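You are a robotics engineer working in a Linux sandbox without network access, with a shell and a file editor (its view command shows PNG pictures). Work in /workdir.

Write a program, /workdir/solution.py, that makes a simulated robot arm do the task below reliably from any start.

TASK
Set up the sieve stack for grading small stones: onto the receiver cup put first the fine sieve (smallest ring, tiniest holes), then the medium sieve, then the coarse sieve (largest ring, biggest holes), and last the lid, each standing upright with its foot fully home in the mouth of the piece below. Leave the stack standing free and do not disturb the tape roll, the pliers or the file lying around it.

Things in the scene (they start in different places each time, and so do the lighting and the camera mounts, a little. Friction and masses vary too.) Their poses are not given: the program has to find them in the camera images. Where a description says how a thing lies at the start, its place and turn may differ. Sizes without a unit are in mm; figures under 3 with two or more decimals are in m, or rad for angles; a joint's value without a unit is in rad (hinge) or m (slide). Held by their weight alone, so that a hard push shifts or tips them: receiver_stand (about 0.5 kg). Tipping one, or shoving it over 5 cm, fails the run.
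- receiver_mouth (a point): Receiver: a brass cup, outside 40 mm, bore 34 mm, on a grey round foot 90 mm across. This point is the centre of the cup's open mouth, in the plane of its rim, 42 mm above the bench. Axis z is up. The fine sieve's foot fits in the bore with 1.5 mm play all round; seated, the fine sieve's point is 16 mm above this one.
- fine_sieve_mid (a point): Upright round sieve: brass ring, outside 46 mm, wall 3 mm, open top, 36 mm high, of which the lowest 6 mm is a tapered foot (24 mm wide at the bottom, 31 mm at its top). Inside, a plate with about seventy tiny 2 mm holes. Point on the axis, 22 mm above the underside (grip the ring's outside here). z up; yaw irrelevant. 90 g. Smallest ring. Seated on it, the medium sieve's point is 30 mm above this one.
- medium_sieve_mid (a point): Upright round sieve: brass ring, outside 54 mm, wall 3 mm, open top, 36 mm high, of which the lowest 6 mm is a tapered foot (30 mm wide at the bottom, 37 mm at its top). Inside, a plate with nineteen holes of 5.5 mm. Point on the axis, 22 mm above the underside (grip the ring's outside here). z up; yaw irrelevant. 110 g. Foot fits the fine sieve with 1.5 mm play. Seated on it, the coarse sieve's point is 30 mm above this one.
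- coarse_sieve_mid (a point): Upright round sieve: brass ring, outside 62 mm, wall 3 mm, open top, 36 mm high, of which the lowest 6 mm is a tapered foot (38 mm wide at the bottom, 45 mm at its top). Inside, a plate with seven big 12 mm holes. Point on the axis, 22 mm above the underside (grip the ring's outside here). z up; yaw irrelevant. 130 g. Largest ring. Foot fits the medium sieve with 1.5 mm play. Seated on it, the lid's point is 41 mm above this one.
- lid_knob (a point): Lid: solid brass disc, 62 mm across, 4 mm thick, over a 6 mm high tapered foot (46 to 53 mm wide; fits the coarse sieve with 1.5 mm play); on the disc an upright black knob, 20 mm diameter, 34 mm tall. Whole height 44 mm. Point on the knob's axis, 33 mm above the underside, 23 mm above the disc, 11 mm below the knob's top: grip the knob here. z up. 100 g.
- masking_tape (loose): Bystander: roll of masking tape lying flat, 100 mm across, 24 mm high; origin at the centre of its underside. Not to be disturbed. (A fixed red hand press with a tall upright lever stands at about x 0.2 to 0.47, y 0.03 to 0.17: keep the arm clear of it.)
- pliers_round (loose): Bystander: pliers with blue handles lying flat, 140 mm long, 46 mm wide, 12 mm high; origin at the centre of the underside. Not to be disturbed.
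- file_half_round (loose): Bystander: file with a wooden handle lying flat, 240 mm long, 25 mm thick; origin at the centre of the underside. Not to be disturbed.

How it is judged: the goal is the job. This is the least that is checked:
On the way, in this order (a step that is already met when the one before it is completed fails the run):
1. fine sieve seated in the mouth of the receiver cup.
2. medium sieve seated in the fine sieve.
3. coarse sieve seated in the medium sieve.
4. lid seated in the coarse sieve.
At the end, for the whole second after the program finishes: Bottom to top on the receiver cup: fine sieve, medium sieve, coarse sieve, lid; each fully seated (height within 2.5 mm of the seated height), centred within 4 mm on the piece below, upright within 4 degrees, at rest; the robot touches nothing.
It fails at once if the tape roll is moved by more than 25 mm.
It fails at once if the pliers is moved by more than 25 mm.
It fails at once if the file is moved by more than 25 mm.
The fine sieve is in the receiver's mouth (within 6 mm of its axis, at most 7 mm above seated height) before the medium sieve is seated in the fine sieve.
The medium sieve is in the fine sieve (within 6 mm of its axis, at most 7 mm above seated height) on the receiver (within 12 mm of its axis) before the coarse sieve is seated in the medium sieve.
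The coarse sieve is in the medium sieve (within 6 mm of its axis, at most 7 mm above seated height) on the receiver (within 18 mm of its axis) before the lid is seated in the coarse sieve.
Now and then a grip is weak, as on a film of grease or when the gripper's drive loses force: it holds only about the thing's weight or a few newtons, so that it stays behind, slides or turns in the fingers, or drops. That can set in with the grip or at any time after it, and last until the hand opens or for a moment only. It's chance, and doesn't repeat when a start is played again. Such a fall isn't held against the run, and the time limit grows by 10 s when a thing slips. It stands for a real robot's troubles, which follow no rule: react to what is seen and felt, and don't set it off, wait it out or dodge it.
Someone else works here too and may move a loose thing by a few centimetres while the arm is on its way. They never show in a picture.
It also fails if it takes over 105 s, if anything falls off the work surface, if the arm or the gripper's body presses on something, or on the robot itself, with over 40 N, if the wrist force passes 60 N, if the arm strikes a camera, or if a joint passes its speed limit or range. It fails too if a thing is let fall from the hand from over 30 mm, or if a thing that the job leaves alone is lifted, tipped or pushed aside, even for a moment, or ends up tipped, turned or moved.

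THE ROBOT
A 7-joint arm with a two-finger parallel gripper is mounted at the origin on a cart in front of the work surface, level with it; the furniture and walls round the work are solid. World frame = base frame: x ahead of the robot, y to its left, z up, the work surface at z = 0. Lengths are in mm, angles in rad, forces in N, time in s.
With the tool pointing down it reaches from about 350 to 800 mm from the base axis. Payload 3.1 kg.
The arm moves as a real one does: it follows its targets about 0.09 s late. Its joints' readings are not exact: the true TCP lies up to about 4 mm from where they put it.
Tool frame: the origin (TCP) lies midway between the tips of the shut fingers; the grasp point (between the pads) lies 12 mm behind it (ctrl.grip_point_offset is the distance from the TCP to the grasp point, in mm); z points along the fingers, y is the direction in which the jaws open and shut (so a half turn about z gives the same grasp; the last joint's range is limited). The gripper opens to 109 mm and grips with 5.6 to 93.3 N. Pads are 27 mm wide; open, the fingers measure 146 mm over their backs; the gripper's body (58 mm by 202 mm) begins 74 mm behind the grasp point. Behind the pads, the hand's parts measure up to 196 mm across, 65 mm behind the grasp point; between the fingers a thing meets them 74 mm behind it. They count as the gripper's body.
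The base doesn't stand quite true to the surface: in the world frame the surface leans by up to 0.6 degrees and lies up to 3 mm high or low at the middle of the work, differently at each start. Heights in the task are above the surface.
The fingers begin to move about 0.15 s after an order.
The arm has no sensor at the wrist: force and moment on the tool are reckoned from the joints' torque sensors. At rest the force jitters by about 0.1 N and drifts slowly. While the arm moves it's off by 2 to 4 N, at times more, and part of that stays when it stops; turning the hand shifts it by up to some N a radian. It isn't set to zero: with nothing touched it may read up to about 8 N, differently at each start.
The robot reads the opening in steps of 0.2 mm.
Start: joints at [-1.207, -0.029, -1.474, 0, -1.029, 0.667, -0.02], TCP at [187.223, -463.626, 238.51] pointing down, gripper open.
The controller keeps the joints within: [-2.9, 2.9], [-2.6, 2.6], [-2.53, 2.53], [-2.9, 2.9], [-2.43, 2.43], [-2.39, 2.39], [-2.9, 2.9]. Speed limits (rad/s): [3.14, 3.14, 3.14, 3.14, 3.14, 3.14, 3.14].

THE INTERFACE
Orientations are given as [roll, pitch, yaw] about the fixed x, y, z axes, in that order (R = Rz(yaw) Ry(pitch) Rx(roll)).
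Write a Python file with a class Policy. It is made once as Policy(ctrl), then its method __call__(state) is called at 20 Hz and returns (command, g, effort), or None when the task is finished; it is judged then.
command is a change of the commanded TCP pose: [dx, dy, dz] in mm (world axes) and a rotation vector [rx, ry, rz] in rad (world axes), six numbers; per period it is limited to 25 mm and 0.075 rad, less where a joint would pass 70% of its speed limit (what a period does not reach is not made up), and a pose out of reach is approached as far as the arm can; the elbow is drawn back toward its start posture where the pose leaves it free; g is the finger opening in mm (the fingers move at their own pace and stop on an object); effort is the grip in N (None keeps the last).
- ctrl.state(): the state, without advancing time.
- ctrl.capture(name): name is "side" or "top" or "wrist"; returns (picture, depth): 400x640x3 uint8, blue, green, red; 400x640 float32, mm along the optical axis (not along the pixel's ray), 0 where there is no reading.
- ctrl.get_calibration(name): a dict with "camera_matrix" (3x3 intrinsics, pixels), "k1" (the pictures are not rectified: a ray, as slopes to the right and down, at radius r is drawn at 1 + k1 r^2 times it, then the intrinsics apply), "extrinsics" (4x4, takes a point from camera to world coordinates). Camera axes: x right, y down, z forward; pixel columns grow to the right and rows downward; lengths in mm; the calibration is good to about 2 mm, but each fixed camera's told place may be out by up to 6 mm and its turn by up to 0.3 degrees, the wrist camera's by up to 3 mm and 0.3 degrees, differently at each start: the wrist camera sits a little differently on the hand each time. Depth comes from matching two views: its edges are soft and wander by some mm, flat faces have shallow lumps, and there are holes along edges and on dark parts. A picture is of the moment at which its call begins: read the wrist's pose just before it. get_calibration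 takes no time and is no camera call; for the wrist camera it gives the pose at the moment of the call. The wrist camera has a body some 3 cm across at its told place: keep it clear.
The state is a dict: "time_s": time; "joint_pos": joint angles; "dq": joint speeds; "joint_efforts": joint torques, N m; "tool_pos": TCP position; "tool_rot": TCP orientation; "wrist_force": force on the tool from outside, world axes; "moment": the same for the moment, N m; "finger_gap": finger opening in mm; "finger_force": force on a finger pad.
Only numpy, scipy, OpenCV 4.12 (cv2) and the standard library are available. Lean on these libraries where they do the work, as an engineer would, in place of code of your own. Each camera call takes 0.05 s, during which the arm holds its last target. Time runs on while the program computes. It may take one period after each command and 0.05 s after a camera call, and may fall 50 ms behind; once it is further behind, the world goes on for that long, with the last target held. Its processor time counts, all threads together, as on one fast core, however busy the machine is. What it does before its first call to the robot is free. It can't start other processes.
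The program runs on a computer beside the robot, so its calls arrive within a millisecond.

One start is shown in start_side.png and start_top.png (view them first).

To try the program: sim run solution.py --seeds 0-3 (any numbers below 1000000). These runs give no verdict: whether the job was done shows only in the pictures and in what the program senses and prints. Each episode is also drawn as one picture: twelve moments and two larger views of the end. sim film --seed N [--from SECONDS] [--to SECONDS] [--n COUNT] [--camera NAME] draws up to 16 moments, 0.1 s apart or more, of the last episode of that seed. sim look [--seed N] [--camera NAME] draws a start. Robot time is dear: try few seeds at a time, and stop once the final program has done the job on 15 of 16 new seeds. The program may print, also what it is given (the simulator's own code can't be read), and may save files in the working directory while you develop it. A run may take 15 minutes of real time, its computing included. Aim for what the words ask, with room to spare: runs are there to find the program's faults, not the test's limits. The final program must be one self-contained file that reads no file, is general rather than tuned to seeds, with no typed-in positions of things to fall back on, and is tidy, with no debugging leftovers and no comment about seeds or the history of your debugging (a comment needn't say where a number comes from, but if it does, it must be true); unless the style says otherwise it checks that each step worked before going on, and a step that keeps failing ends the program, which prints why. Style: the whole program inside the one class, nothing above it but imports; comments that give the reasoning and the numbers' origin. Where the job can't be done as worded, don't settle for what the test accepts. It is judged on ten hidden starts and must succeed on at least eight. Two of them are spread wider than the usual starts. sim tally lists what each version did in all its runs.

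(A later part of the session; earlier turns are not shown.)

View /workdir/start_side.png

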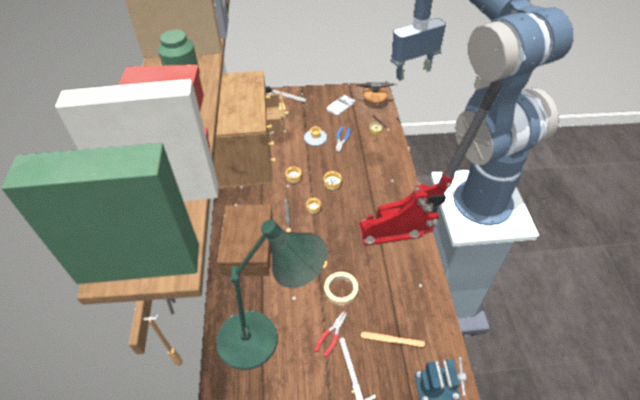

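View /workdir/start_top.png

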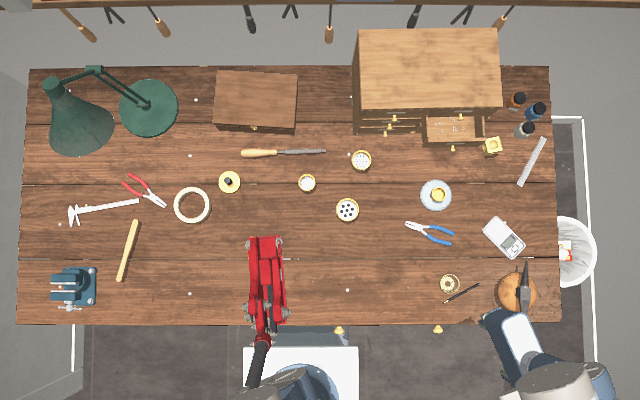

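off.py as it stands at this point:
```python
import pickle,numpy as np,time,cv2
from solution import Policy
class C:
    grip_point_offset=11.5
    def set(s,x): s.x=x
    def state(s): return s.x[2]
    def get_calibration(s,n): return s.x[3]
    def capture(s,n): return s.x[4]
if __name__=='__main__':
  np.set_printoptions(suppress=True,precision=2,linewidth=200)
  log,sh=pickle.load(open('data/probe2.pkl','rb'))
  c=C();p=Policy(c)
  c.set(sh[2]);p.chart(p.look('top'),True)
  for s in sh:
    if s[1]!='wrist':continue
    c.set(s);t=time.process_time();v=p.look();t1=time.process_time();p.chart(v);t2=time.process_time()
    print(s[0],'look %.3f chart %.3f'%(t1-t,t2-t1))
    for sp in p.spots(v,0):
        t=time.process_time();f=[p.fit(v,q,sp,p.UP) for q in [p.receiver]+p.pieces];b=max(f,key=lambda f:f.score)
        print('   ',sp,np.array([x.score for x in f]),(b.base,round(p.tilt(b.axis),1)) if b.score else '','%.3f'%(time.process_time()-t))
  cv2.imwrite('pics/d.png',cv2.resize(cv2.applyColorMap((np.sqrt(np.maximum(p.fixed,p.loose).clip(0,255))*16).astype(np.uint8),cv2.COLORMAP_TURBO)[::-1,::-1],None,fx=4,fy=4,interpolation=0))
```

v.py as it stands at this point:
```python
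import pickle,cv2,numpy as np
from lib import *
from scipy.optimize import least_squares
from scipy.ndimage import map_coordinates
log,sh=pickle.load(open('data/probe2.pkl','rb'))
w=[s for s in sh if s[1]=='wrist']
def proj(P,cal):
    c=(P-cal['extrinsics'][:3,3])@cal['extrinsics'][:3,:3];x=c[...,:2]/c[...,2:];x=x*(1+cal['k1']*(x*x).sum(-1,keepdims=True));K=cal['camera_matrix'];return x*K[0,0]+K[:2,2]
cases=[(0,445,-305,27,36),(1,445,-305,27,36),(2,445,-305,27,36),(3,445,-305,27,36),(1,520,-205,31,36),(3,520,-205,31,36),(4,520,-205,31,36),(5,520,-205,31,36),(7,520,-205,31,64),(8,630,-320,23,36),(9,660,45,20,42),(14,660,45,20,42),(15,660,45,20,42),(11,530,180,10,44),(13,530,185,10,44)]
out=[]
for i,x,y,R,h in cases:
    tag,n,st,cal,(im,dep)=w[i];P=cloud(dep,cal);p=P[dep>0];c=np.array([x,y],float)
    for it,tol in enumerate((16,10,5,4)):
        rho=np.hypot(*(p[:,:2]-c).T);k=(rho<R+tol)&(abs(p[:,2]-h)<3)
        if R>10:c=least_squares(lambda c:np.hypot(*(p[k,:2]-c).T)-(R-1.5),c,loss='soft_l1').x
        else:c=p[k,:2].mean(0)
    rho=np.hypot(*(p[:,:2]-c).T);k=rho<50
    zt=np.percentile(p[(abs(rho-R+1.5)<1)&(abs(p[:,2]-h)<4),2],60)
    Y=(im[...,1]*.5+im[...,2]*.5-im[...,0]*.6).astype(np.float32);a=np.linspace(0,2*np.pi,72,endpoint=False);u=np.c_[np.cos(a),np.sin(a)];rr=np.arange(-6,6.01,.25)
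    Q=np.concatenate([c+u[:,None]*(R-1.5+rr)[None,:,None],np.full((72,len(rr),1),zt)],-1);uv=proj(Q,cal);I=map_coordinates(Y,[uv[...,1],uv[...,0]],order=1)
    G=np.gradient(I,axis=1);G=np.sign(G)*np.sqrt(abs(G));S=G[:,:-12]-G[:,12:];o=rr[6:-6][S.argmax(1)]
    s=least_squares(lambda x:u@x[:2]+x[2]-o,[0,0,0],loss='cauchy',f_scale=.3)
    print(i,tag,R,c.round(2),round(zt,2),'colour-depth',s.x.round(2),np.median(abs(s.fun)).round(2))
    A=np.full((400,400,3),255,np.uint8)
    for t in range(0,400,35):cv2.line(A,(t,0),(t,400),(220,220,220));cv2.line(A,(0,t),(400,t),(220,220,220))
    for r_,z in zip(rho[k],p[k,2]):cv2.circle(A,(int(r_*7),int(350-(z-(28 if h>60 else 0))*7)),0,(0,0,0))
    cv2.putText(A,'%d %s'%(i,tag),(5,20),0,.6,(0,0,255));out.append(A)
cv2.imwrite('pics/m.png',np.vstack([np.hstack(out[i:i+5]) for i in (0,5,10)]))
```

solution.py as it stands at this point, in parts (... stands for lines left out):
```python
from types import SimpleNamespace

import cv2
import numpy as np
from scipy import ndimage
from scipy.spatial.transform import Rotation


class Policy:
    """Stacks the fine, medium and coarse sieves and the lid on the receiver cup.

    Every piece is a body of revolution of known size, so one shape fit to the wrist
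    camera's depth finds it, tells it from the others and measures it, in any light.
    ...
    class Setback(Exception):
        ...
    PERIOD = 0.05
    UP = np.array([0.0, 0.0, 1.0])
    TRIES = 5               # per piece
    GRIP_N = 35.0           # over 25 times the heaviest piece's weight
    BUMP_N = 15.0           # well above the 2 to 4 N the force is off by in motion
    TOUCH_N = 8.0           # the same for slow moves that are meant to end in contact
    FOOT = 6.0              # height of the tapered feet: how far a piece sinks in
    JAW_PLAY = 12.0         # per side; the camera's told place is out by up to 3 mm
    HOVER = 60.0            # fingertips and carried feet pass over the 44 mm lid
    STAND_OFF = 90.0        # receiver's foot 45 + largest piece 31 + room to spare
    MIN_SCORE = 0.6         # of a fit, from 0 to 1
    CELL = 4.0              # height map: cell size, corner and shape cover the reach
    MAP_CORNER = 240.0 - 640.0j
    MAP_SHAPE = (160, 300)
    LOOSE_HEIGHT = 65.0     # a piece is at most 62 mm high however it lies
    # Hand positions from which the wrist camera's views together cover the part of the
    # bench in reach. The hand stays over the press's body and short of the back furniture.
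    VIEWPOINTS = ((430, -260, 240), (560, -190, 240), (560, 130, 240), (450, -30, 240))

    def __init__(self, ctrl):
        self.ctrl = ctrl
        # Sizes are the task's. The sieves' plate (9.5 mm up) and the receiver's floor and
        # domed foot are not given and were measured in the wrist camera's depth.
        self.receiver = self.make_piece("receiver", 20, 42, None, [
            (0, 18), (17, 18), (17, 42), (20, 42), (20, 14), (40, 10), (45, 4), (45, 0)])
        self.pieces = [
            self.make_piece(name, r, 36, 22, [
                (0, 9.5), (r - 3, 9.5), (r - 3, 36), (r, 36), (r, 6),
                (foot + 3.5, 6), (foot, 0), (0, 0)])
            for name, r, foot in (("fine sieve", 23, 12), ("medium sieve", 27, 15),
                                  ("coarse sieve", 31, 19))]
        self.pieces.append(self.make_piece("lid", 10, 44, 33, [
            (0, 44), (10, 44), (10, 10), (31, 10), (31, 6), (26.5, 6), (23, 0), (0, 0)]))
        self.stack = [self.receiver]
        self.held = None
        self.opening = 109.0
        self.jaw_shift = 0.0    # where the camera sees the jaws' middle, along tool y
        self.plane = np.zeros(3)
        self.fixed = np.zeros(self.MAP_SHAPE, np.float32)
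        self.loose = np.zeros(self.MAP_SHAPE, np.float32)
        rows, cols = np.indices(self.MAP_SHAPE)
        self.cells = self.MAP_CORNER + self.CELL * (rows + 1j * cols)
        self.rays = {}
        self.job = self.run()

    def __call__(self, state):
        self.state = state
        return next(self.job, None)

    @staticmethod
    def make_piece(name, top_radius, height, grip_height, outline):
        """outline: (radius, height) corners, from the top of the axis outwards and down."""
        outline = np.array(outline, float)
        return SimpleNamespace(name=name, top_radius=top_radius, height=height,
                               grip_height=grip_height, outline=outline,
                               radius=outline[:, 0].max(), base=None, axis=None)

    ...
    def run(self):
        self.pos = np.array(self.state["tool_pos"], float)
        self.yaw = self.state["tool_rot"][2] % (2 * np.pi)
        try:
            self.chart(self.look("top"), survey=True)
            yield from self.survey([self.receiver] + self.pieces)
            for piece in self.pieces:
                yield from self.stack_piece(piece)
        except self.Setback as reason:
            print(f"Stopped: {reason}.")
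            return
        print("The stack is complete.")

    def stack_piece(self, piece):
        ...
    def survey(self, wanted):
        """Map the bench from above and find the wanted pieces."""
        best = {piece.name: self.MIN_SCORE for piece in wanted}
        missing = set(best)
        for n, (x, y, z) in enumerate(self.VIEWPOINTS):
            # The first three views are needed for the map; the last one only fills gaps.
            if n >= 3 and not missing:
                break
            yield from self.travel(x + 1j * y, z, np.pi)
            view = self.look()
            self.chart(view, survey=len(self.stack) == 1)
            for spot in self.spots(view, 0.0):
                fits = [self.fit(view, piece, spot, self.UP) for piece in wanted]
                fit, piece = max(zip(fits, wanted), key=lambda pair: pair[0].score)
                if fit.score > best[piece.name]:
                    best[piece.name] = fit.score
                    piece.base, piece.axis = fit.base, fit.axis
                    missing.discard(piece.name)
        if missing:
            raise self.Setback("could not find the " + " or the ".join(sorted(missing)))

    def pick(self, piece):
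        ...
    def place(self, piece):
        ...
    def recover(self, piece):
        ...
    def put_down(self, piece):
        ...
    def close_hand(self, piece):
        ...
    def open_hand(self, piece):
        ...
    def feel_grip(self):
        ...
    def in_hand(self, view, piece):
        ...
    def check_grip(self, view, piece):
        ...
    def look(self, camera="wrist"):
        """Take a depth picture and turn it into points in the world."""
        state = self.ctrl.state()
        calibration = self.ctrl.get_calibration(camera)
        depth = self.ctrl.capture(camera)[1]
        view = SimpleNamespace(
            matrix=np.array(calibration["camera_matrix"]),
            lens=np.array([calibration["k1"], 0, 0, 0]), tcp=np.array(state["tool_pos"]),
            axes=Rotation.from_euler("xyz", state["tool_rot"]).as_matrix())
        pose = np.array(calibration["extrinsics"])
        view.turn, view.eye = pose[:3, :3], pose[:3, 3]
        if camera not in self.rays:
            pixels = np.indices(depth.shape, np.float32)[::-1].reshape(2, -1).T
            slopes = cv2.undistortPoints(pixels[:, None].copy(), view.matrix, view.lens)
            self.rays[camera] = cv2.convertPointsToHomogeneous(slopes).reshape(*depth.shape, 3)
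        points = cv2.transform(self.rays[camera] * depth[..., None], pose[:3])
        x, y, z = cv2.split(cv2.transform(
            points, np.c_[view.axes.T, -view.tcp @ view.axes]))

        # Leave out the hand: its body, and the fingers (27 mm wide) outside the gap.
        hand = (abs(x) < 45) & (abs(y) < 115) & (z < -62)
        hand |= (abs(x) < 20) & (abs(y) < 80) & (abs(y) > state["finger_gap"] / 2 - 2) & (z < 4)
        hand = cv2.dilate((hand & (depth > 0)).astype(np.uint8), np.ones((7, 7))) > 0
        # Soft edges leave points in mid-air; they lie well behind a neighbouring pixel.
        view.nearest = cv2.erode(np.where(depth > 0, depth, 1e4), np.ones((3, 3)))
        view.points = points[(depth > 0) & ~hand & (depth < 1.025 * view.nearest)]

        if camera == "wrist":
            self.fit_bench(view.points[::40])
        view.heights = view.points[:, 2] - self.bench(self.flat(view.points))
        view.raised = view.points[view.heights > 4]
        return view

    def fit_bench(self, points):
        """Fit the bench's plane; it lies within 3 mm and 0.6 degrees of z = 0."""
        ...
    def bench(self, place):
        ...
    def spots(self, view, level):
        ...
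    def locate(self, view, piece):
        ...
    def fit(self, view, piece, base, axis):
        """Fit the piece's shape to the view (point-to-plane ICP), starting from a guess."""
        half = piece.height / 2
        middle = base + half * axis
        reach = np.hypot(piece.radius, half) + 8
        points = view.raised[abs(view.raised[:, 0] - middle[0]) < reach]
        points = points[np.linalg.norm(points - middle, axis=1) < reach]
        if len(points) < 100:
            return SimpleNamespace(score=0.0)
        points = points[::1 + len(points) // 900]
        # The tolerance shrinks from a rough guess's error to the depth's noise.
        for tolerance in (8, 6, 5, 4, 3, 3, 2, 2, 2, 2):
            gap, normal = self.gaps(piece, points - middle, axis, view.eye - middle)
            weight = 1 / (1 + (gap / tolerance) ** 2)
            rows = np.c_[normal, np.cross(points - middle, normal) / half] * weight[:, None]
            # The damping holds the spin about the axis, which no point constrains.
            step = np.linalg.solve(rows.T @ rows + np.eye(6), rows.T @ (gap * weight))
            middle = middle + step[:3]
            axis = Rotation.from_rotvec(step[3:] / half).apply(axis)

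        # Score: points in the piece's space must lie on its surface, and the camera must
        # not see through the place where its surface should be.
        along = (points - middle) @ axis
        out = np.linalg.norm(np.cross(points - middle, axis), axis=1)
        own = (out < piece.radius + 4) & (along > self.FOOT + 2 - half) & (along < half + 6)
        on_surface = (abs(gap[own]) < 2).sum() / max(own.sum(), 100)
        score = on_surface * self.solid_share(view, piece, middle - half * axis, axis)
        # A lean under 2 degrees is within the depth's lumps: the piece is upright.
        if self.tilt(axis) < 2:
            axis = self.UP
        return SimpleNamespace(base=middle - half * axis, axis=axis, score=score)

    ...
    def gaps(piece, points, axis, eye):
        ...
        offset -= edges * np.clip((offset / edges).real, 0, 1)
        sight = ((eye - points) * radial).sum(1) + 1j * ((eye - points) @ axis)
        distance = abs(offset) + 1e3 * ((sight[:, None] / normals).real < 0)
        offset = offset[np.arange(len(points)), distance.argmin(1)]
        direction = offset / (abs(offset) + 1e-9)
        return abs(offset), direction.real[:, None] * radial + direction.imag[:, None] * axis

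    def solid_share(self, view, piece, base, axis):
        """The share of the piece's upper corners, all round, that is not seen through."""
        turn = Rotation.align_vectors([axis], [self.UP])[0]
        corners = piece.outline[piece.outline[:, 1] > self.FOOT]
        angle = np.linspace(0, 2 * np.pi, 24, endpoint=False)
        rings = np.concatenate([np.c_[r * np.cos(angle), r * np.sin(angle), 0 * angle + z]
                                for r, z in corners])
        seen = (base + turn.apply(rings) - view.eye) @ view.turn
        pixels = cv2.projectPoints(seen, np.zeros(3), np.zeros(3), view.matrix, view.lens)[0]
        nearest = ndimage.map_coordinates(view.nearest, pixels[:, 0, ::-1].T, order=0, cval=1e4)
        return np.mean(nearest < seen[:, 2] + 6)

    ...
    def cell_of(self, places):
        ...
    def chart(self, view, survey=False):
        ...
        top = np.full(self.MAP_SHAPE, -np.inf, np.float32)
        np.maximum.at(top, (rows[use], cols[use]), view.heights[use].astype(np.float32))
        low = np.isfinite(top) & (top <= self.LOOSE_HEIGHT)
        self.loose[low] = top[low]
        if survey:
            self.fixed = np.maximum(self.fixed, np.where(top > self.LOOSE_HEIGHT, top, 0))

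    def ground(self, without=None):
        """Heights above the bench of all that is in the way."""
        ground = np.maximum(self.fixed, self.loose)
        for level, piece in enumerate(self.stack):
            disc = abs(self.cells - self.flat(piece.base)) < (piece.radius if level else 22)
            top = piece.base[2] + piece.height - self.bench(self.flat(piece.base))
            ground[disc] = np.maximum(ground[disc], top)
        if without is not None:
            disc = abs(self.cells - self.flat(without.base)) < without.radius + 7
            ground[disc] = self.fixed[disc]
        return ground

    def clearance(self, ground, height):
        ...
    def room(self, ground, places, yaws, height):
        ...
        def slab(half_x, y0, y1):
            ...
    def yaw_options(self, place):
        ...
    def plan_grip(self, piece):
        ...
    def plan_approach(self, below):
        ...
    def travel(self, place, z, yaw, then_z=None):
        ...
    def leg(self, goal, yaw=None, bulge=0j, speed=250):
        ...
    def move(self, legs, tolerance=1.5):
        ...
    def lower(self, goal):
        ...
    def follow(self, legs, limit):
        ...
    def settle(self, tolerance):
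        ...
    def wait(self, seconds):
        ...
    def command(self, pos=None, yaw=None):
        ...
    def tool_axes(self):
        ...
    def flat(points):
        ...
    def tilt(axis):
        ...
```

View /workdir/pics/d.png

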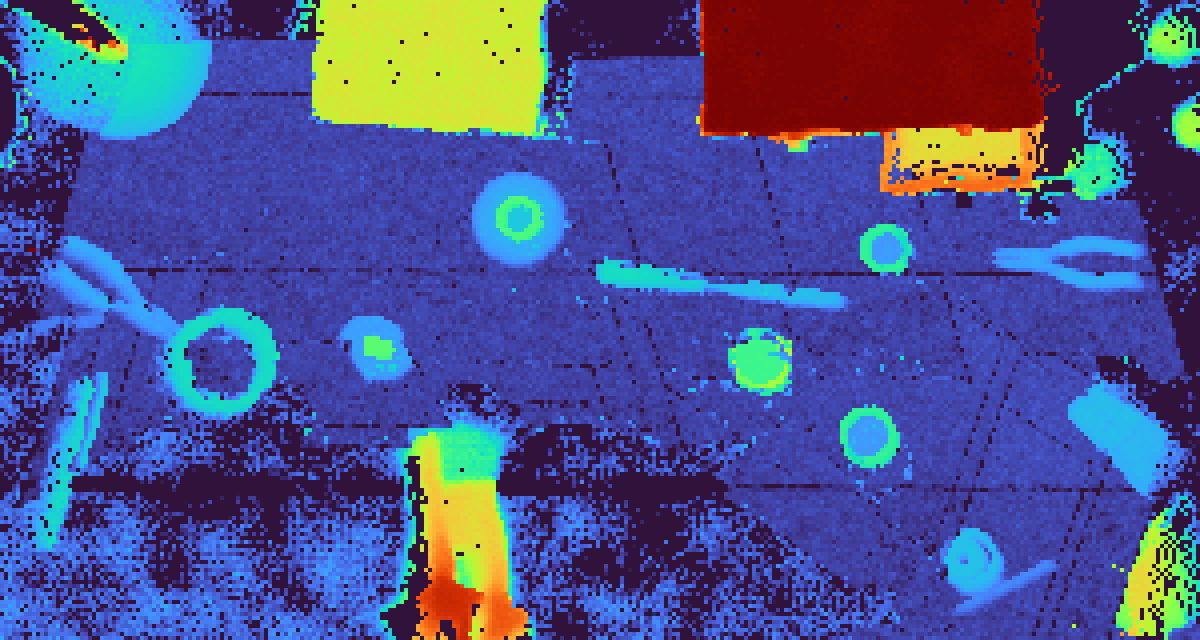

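```bash
cd /workdir; python3 - <<'E'
s=open('solution.py').read()
def rep(a,b):
    global s
    assert s.count(a)==1,a
    s=s.replace(a,b)
def between(a,b,new):
    global s
    i=s.index(a);j=s.index(b,i);s=s[:i]+new+s[j:]
between('        self.receiver = self.make_piece','        self.stack = [','''        self.receiver = self.make_piece("receiver", 20, 42, None, [(18.5, 42), (35, 11)], [
            (0, 18), (17, 18), (17, 42), (20, 42), (20, 14), (40, 10), (45, 4), (45, 0)])
        self.pieces = [
            self.make_piece(name, r, 36, 22, [(r - 1.5, 36), (r / 2, 9.5)], [
                (0, 9.5), (r - 3, 9.5), (r - 3, 36), (r, 36), (r, 6),
                (foot + 3.5, 6), (foot, 0), (0, 0)])
            for name, r, foot in (("fine sieve", 23, 12), ("medium sieve", 27, 15),
                                  ("coarse sieve", 31, 19))]
        self.pieces.append(self.make_piece("lid", 10, 44, 33, [(6, 44), (28, 10)], [
            (0, 44), (10, 44), (10, 10), (31, 10), (31, 6), (26.5, 6), (23, 0), (0, 0)]))
''')
between('    def make_piece','    # -----','''    def make_piece(name, top_radius, height, grip_height, marks, outline):
        """marks: (radius, height) of circles on the faces that tell the piece from others.
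        outline: (radius, height) of its corners, from the top of the axis round to the foot.
        """
        outline = np.array(outline, float)
        angle = np.linspace(0, 2 * np.pi, 24, endpoint=False)
        marks = np.array([[(r * np.cos(a), r * np.sin(a), z) for a in angle] for r, z in marks])
        return SimpleNamespace(name=name, top_radius=top_radius, height=height,
                               grip_height=grip_height, marks=marks, outline=outline,
                               radius=outline[:, 0].max(), base=None, axis=None, grip=None)

''')
rep("import ndimage\n","import ndimage\nfrom scipy.spatial import cKDTree\n")
rep('''        points = points[np.linalg.norm(points - middle, axis=1) < reach]
        if len(points) < 100:
            return SimpleNamespace(score=0.0)
        points = points[::1 + len(points) // 900]
''','''        nearby = points[np.linalg.norm(points - middle, axis=1) < reach]
        if len(nearby) < 100:
            return SimpleNamespace(score=0.0)
        points = nearby[::1 + len(nearby) // 900]
''')
rep('''        # Score: points in the piece's space must lie on its surface, and the camera must
        # not see through the place where its surface should be.
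''','''        # Score: points in the piece's space must lie on its surface, and its telling faces
        # must be there.
''')
rep("self.solid_share(view, piece, middle - half * axis, axis)","self.share_seen(view, nearby, piece, middle - half * axis, axis)")
between('    def solid_share','    # -----','''    def share_seen(self, view, points, piece, base, axis):
        """The share of the worst of the piece's marks that has measured points on it.

        Up to half of a mark may be hidden behind something without counting against it.
        """
        marks = base + Rotation.align_vectors([axis], [self.UP])[0].apply(piece.marks.reshape(-1, 3))
        found = cKDTree(points).query(marks)[0] < 2.2
        seen = (marks - view.eye) @ view.turn
        pixels = cv2.projectPoints(seen, np.zeros(3), np.zeros(3), view.matrix, view.lens)[0]
        nearest = ndimage.map_coordinates(view.nearest, pixels[:, 0, ::-1].T, order=0, cval=1e4)
        in_view = found | (nearest > seen[:, 2] - 6)
        found, in_view = (a.reshape(len(piece.marks), -1).mean(1) for a in (found, in_view))
        return (found / np.maximum(in_view, 0.5)).min()

''')
rep('''        if camera == "wrist":
            self.fit_bench(view.points[::40])
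''','''        self.fit_bench(view.points[::40])
''')
between('    def chart','    def ground','''    def chart(self, view, survey=False, least=3):
        """Enter a view in the map. Tall things stay; for low ones the latest view counts.

        A cell needs the least number of points, so that strays make no obstacles.
        """
        # Points over 300 mm are the arm, or furniture far above the hand's wide parts.
        rows, cols, use = self.cell_of(self.flat(view.points))
        use &= view.heights < 300
        if self.held is not None:
            use &= abs(self.flat(view.points - view.tcp)) > self.held.radius + 12
        index, heights = (rows * self.MAP_SHAPE[1] + cols)[use], view.heights[use]
        tall = heights > self.LOOSE_HEIGHT
        count = np.bincount(index[~tall], minlength=self.loose.size)
        total = np.bincount(index[~tall], heights[~tall], self.loose.size)
        self.loose.flat[count >= least] = total[count >= least] / count[count >= least]
        if survey:
            tall &= np.bincount(index[tall], minlength=self.fixed.size)[index] >= least
            np.maximum.at(self.fixed.reshape(-1), index[tall], heights[tall])

''')
rep("self.loose.flat[count >= least] = total[count >= least] / count[count >= least]","seen = count >= least\n        self.loose.reshape(-1)[seen] = total[seen] / count[seen]")
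rep('''            self.chart(self.look("top"), survey=True)
''','''            # The top camera shows the furniture, but its depth has lumps of up to 10 mm.
            self.chart(self.look("top"), survey=True, least=1)
            self.loose[self.loose < 10] = 0
''')
rep("np.zeros(self.MAP_SHAPE, np.float32)\n        self.loose = np.zeros(self.MAP_SHAPE, np.float32)","np.zeros(self.MAP_SHAPE)\n        self.loose = np.zeros(self.MAP_SHAPE)")
open('solution.py','w').write(s)
E
sed -i "s/p.chart(p.look('top'),True)/p.chart(p.look('top'),True,1);p.loose[p.loose<10]=0/" off.py; python3 off.py | cut -c1-75
cat > devtail.py <<'E'


import pickle, os
_Base = Policy
class Policy(_Base):
    def __init__(s, ctrl):
        super().__init__(ctrl); s.shots=[]; s.trace=[]; s.id=None
        np.set_printoptions(suppress=True,precision=1,linewidth=200)
        outer=s
        class W:
            grip_point_offset=ctrl.grip_point_offset
            def state(w): w.st=ctrl.state(); return w.st
            def get_calibration(w,n): w.cal=ctrl.get_calibration(n); return w.cal
            def capture(w,n):
                r=ctrl.capture(n); outer.shots.append((outer.tag,n,w.st,w.cal,r)); return r
        s.ctrl=W(); s.tag=''
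    def say(s,*a): print('[%.1f]'%s.state['time_s'],*a)
    def __call__(s,st):
        if s.id is None: s.id='%d_%d'%(st['tool_pos'][2]*100,os.getpid())
        s.trace.append((st,getattr(s,'pos',None),s.tag))
        try: r=super().__call__(st)
        except Exception:
            s.dump(); raise
        if r is None or (np.linalg.norm(st['wrist_force'])>30 or st['time_s']>103) and not hasattr(s,'dumped'): s.dump()
        return r
    def dump(s):
        s.dumped=1; print('id',s.id); pickle.dump((s.trace,s.shots,s.fixed,s.loose),open('/workdir/data/r%s.pkl'%s.id,'wb'))
    def survey(s,w):
        s.tag='survey'; yield from super().survey(w); s.say('found',[(p.name[:3],p.base.round()) for p in w])
    def pick(s,p):
        s.tag='pick '+p.name; yield from super().pick(p); s.say('picked',p.name,'yaw %.2f'%s.yaw,'grip',p.grip.base,'gap %.1f'%s.state['finger_gap'])
    def locate(s,v,p):
        b=p.base; r=super().locate(v,p); s.last=(p.base-b, s.tilt(p.axis), s.fit(v,p,p.base,p.axis).score)
        if not r or np.linalg.norm(p.base-b)>6 or s.last[1]>0 or s.last[2]<.75: s.say('  locate',p.name,r,p.base,'d',p.base-b,'tilt %.1f score %.2f'%s.last[1:])
        return r
    def check_grip(s,v,p):
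        b=p.grip.base
        try: super().check_grip(v,p)
        finally:
            sc=s.fit(v,p,p.base,p.axis).score
            if np.linalg.norm(p.grip.base-b)>.8 or s.tilt(p.axis)>0 or sc<.75: s.say('  grip d',p.grip.base-b,'tilt %.1f score %.2f force %.1f'%(s.tilt(p.axis),sc,s.state['finger_force']))
    def lower(s,g):
        f=s.state['wrist_force']; yield from super().lower(g); s.low=(s.state['tool_pos']-g,s.state['wrist_force']-f)
    def place(s,p):
        s.tag='place '+p.name; yield from super().place(p); s.say('  placed yaw %.2f'%s.yaw,'off',s.last[0],'stop',s.low[0],'F',s.low[1])
E
cat > go.sh <<'E'
cat solution.py devtail.py > dev.py; sim run dev.py --seeds $1
E
```

```text
start look 0.035 chart 0.003
    [ 266.   -616.      1.99] [0. 0. 0. 0. 0.]  0.017
    [ 446.   -306.      2.76] [0.03 0.27 0.45 0.13 0.  ] (array([ 445.73, -
    [ 522.   -204.      2.88] [0.   0.27 0.25 0.43 0.  ] (array([ 520.87, -
med120 look 0.010 chart 0.003
    [ 440.   -310.      1.71] [0.   0.4  0.9  0.22 0.  ] (array([ 442.19, -
    [ 518.   -204.      1.31] [0.07 0.3  0.43 0.91 0.  ] (array([ 517.93, -
    [ 626.   -324.     -0.68] [0.   0.43 0.28 0.2  0.  ] (array([ 631.05, -
med60 look 0.008 chart 0.003
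    [ 442.  -310.     1.7] [0.   0.4  0.98 0.26 0.  ] (array([ 442.5 , -309
    [ 518.   -198.      1.37] [0.   0.29 0.45 0.98 0.  ] (array([ 517.83, -
    [ 614.  -318.    -0.5] [0. 0. 0. 0. 0.]  0.021
med60 under cam look 0.009 chart 0.003
    [ 442.   -310.      1.25] [0.   0.4  0.97 0.29 0.  ] (array([ 442.85, -
    [ 520.  -204.     0.9] [0.   0.34 0.44 0.96 0.  ] (array([ 517.58, -206
coarse60 look 0.008 chart 0.003
    [ 442.   -310.      1.67] [0.   0.48 0.94 0.3  0.  ] (array([ 442.15, -
    [ 516.   -206.      1.11] [0.   0.3  0.42 0.97 0.  ] (array([ 517.22, -
    [ 618.   -318.     -0.81] [0.   0.21 0.   0.   0.  ] (array([ 630.58, -
around look 0.009 chart 0.003
    [ 442.   -312.      1.69] [0.   0.45 0.83 0.46 0.  ] (array([ 442.01, -
    [ 518.   -206.      1.08] [0.16 0.1  0.26 0.99 0.  ] (array([ 517.24, -
held look 0.008 chart 0.003
    [ 444.   -312.      1.74] [0.   0.34 0.83 0.41 0.  ] (array([ 442.18, -
    [ 520.   -210.      1.11] [0.17 0.2  0.28 0.77 0.  ] (array([ 518.8 , -
    [ 516.   -176.      1.33] [0.   0.11 0.   0.13 0.  ] (array([ 517.59, -
held up look 0.008 chart 0.003
    [ 442.   -312.      1.66] [0.02 0.45 0.98 0.3  0.  ] (array([ 442.26, -
    [ 522.   -202.      1.07] [0.03 0.   0.   0.   0.  ] (array([ 514.38, -
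    [ 614.   -316.     -0.79] [0. 0. 0. 0. 0.]  0.018
fine look 0.007 chart 0.003
    [ 548.   -194.      1.79] [0. 0. 0. 0. 0.]  0.018
    [ 630.   -328.      0.03] [0.   0.94 0.26 0.19 0.  ] (array([ 629.75, -
    [ 682.   -474.     -1.34] [0. 0. 0. 0. 0.]  0.009
    [ 684.   -518.     -1.55] [0.07 0.   0.   0.02 0.02] (array([ 667.31, -
mid look 0.008 chart 0.003
    [532.   176.     2.21] [0.12 0.07 0.   0.   0.98] (array([531.81, 176.0
    [ 628.   -326.     -0.68] [0.   0.56 0.07 0.   0.  ] (array([ 628.5 , -
    [660.   42.   -0.2] [0.98 0.03 0.   0.   0.  ] (array([660.18,  39.99, 
lid look 0.008 chart 0.003
    [454. 118.   2.] [0. 0. 0. 0. 0.]  0.022
    [530.  174.    0.8] [0.12 0.   0.   0.   0.98] (array([530.16, 174.43, 
    [660.    38.    -1.27] [0.91 0.21 0.05 0.   0.  ] (array([658.79,  38.7
lid look 0.008 chart 0.003
    [530.   174.     0.78] [0.09 0.   0.   0.   0.98] (array([530.38, 174.9
    [658.    38.    -1.26] [0.68 0.   0.   0.02 0.  ] (array([659.02,  38.3
lid look 0.009 chart 0.003
    [530.   176.     0.78] [0.17 0.   0.   0.   0.99] (array([530.61, 174.6
    [654.    48.    -1.18] [0.29 0.08 0.   0.   0.  ] (array([659.37,  38.1
lid held look 0.009 chart 0.003
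    [532.   186.     0.75] [0.07 0.   0.   0.   0.91] (array([530.36, 185.3
    [654.    48.    -1.19] [0.24 0.08 0.   0.   0.  ] (array([659.31,  38.2
recv look 0.008 chart 0.003
    [ 544.   -198.      0.83] [0.   0.   0.03 0.   0.  ] (array([ 556.21, -
    [660.    40.    -0.68] [0.98 0.03 0.   0.   0.  ] (array([659.79,  39.1
    [746.    50.    -2.05] [0.04 0.   0.   0.   0.  ] (array([729.72,  50.9
recv look 0.008 chart 0.003
    [660.    40.    -0.22] [0.97 0.   0.   0.   0.  ] (array([659.28,  39.3
    [ 768.   -156.     -2.23] [0. 0. 0. 0. 0.]  0.033
    [754.     2.    -1.75] [0. 0. 0. 0. 0.]  0.008
    [750.   124.    -1.49] [0. 0. 0. 0. 0.]  0.007
far look 0.008 chart 0.003
    [658.    38.    -0.15] [0.97 0.   0.11 0.09 0.  ] (array([659.3 ,  39.0
    [744.   46.   -1.5] [0.06 0.   0.   0.   0.  ] (array([715.06,  47.17, 
    [750.   130.    -1.55] [0. 0. 0. 0. 0.]  0.008
    [752.   160.    -1.57] [0. 0. 0. 0. 0.]  0.008
    [820.   418.    -2.52] [0. 0. 0. 0. 0.]  0.037
```

```bash
cd /workdir; python3 - <<'E'
s=open('solution.py').read()
def rep(a,b):
    global s
    assert s.count(a)==1,a
    s=s.replace(a,b)
rep("((430, -260, 240), (560, -190, 240), (560, 130, 240), (450, -30, 240))","(420 - 230j, 570 - 230j, 560 + 110j, 480 + 210j, 440 - 60j, 500 - 400j)\n    VIEW_HEIGHT = 185.0")
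rep("for n, (x, y, z) in enumerate","for n, place in enumerate")
rep("self.travel(x + 1j * y, z, np.pi)","self.travel(place, self.VIEW_HEIGHT, np.pi)")
rep("the last one only fills gaps","the others only fill gaps")
rep("""        view.points = points[(depth > 0) & ~hand & (depth < 1.025 * view.nearest)]
""","""        view.nearest[hand] = 0
        view.points = points[(depth > 0) & (depth < 1.025 * view.nearest)]
""")
open('solution.py','w').write(s)
E
sh go.sh 1-2
```

```text
seed 1: stopped at 0.05 s: the program stopped with an error, or used up its computing time (0.05 s)
  peaks (forces smoothed over 0.04 s; joint_speed as a share of its limit): {'wrist_N': 0.09, 'joint_speed': 0.0}
  printed:
    Traceback (most recent call last):
      File "/workdir/dev.py", line 697, in __call__
        try: r=super().__call__(st)
               ~~~~~~~~~~~~~~~~^^^^
      File "/workdir/dev.py", line 74, in __call__
        return next(self.job, None)
      File "/workdir/dev.py", line 97, in run
        yield from self.survey([self.receiver] + self.pieces)
      File "/workdir/dev.py", line 705, in survey
        s.tag='survey'; yield from super().survey(w); s.say('found',[(p.name[:3],p.base.round()) for p in w])
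                        ^^^^^^^^^^^^^^^^^^^^^^^^^^^^
      File "/workdir/dev.py", line 125, in survey
        yield from self.travel(place, self.VIEW_HEIGHT, np.pi)
      File "/workdir/dev.py", line 559, in travel
        start, ground = self.flat(self.pos), self.ground()
                                             ~~~~~~~~~~~^^
      File "/workdir/dev.py", line 476, in ground
        disc = abs(self.cells - self.flat(piece.base)) < (piece.radius if level else 22)
                                ~~~~~~~~~^^^^^^^^^^^^
      File "/workdir/dev.py", line 671, in flat
        return points[..., 0] + 1j * points[..., 1]
               ~~~~~~^^^^^^^^
    TypeError: 'NoneType' object is not subscriptable
    id 22871_1383
seed 2: stopped at 0.05 s: the program stopped with an error, or used up its computing time (0.05 s)
  peaks (forces smoothed over 0.04 s; joint_speed as a share of its limit): {'wrist_N': 0.08, 'joint_speed': 0.0}
  printed:
    Traceback (most recent call last):
      File "/workdir/dev.py", line 697, in __call__
        try: r=super().__call__(st)
               ~~~~~~~~~~~~~~~~^^^^
      File "/workdir/dev.py", line 74, in __call__
        return next(self.job, None)
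      File "/workdir/dev.py", line 97, in run
        yield from self.survey([self.receiver] + self.pieces)
      File "/workdir/dev.py", line 705, in survey
        s.tag='survey'; yield from super().survey(w); s.say('found',[(p.name[:3],p.base.round()) for p in w])
                        ^^^^^^^^^^^^^^^^^^^^^^^^^^^^
      File "/workdir/dev.py", line 125, in survey
        yield from self.travel(place, self.VIEW_HEIGHT, np.pi)
      File "/workdir/dev.py", line 559, in travel
        start, ground = self.flat(self.pos), self.ground()
                                             ~~~~~~~~~~~^^
      File "/workdir/dev.py", line 476, in ground
        disc = abs(self.cells - self.flat(piece.base)) < (piece.radius if level else 22)
                                ~~~~~~~~~^^^^^^^^^^^^
      File "/workdir/dev.py", line 671, in flat
        return points[..., 0] + 1j * points[..., 1]
               ~~~~~~^^^^^^^^
    TypeError: 'NoneType' object is not subscriptable
    id 22872_1384
2 run
```

```bash
cd /workdir; python3 - <<'E'
s=open('solution.py').read()
def rep(a,b):
    global s
    assert s.count(a)==1,a
    s=s.replace(a,b)
rep("""        for level, piece in enumerate(self.stack):
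            disc = abs(self.cells - self.flat(piece.base)) < (piece.radius if level else 22)
""","""        for piece in self.stack[1:]:
            disc = abs(self.cells - self.flat(piece.base)) < piece.radius
""")
open('solution.py','w').write(s)
E
sh go.sh 1
```

```text
seed 1: ran (40.77 s, 0.47 s of it while the program computed)
  peaks (forces smoothed over 0.04 s; joint_speed as a share of its limit): {'wrist_N': 4.16, 'joint_speed': 0.26}
  printed:
    /workdir/dev.py:487: RuntimeWarning: overflow encountered in multiply
      return self.CELL * (cv2.distanceTransform(free, cv2.DIST_L2, 5)
    [10.4] found [('rec', array([660.,  41.,   0.])), ('fin', array([ 630., -327.,   -0.])), ('med', array([ 439., -311.,    1.])), ('coa', array([ 517., -205.,    2.])), ('lid', array([530., 173.,   0.]))]
    10.4 s, fine sieve: there is no room for the fingers.
    [11.2]   locate fine sieve False [ 630.1 -326.8   -0.3] d [0. 0. 0.] tilt 0.0 score 0.59
    [16.5] found [('fin', array([ 628., -326.,   -1.]))]
    16.5 s, fine sieve: there is no room for the fingers.
    [17.3]   locate fine sieve False [ 627.5 -326.2   -0.7] d [0. 0. 0.] tilt 2.6 score 0.00
    [22.2] found [('fin', array([ 629., -326.,   -1.]))]
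    22.2 s, fine sieve: there is no room for the fingers.
    [23.0]   locate fine sieve False [ 629.  -326.2   -0.9] d [0. 0. 0.] tilt 2.4 score 0.00
    [27.9] found [('fin', array([ 629., -327.,   -1.]))]
    27.9 s, fine sieve: there is no room for the fingers.
    [28.7]   locate fine sieve False [ 628.9 -327.1   -0.8] d [0. 0. 0.] tilt 0.0 score 0.00
    [33.6] found [('fin', array([ 629., -327.,   -1.]))]
    33.6 s, fine sieve: there is no room for the fingers.
    [34.4]   locate fine sieve False [ 629. -327.   -1.] d [0. 0. 0.] tilt 0.0 score 0.00
    [39.3] found [('fin', array([ 629., -327.,   -1.]))]
    Stopped: the fine sieve was not seated in 5 tries.
    id 22871_1415
seed 1 drawn, picture: /workdir/pics/film_7_1.png
1 run
```

```bash
cd /workdir; cat > show.py <<'E'
import pickle,sys,glob,os,cv2,numpy as np
f=glob.glob('data/r*%s*.pkl'%sys.argv[1]);f=max(f,key=os.path.getmtime)
tr,sh,fx,lo=pickle.load(open(f,'rb'))
t0,t1=(float(sys.argv[2]),float(sys.argv[3])) if len(sys.argv)>2 else (0,200)
ims=[]
for i,s in enumerate(sh):
    if s[1]=='wrist' and t0<=s[2]['time_s']<=t1:
        im=s[4][0][:320].copy();cv2.putText(im,'%d %.1f %s'%(i,s[2]['time_s'],s[0]),(5,20),0,.7,(0,255,0),2);ims.append(im)
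ims=ims[:12]
while len(ims)%3:ims.append(ims[0]*0)
m=cv2.resize(cv2.applyColorMap((np.sqrt(np.maximum(fx,lo).clip(0,255))*16).astype(np.uint8),cv2.COLORMAP_TURBO)[::-1,::-1],None,fx=4,fy=4,interpolation=0)
cv2.imwrite('pics/d.png',m)
cv2.imwrite('pics/m.png',np.vstack([np.hstack(ims[i:i+3]) for i in range(0,len(ims),3)]))
E
python3 show.py 1415 0 11.5; python3 - <<'E'
import pickle,numpy as np,glob
from off import *
np.set_printoptions(suppress=True,precision=2,linewidth=200)
tr,sh,fx,lo=pickle.load(open(glob.glob('data/r*1415*')[0],'rb'))
c=C();p=Policy(c)
for s in sh[1:8]:
    c.set(s);v=p.look();print(s[2]['time_s'],s[2]['tool_pos'])
    for sp in p.spots(v,0):
        f=[p.fit(v,q,sp,p.UP) for q in [p.receiver]+p.pieces];print('  ',sp,np.array([x.score for x in f]))
E
```

View /workdir/pics/d.png

View /workdir/pics/m.png

```text
2.4 [ 420.39 -230.11  185.91]
   [ 318.   -568.      1.73] [0. 0. 0. 0. 0.]
   [ 440.   -308.      1.16] [0.   0.24 0.48 0.15 0.  ]
   [ 516.   -206.      0.54] [0.01 0.06 0.3  0.55 0.  ]
4.025 [ 569.87 -230.06  185.32]
   [436.   102.     4.03] [0.07 0.   0.   0.   0.05]
   [ 444.   -310.      2.37] [0.   0.34 0.61 0.16 0.  ]
   [ 434.   -598.      1.45] [0. 0. 0. 0. 0.]
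   [ 516.   -206.      1.68] [0.15 0.13 0.14 0.43 0.  ]
   [ 628.   -328.     -0.46] [0.   0.49 0.19 0.1  0.  ]
   [660.    44.     0.44] [0.88 0.02 0.   0.   0.  ]
   [ 680.   -462.     -1.75] [0. 0. 0. 0. 0.]
   [ 686.   -526.     -2.07] [0.04 0.   0.03 0.   0.07]
   [750.    52.    -0.89] [0.02 0.   0.   0.   0.02]
5.8167 [559.3  110.29 184.32]
   [ 512.   -208.      1.08] [0.05 0.26 0.29 0.77 0.  ]
   [530.  174.    1.1] [0.12 0.   0.   0.   0.97]
   [660.    38.    -1.03] [0.74 0.   0.   0.   0.  ]
   [ 742.   -170.     -2.47] [0.   0.06 0.   0.   0.  ]
6.975 [480.14 210.23 185.07]
   [530.   174.     0.35] [0.11 0.   0.   0.   0.98]
   [652.    36.    -1.46] [0.47 0.08 0.02 0.03 0.  ]
8.575 [439.51 -59.52 184.41]
   [336.   186.     3.68] [0. 0. 0. 0. 0.]
   [404.   166.     2.61] [0. 0. 0. 0. 0.]
   [ 440.   -314.      0.81] [0.   0.33 0.75 0.23 0.  ]
   [ 514.   -208.     -0.01] [0.07 0.3  0.31 0.76 0.  ]
   [532.   178.     0.73] [0.09 0.   0.   0.   0.97]
   [ 614.   -330.     -1.83] [0.   0.31 0.02 0.01 0.  ]
10.4417 [ 499.47 -400.17  184.35]
   [ 442.   -310.      2.66] [0.   0.11 0.38 0.22 0.  ]
   [ 516.   -204.      2.16] [0.04 0.3  0.4  0.79 0.  ]
   [ 630.   -326.      0.04] [0.   0.83 0.26 0.15 0.  ]
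   [ 682.   -534.     -1.65] [0. 0. 0. 0. 0.]
11.2417 [ 499.66 -399.96  214.91]
   [292.    50.     6.48] [0.1  0.04 0.   0.   0.  ]
   [ 344.   -412.      3.58] [0. 0. 0. 0. 0.]
   [ 446.   -310.      2.65] [0.   0.26 0.38 0.18 0.  ]
   [ 518.   -204.      2.16] [0.1  0.19 0.31 0.49 0.  ]
   [ 630.   -328.      0.02] [0.   0.59 0.16 0.12 0.  ]
   [ 686.   -548.     -1.79] [0.   0.18 0.13 0.04 0.  ]
```

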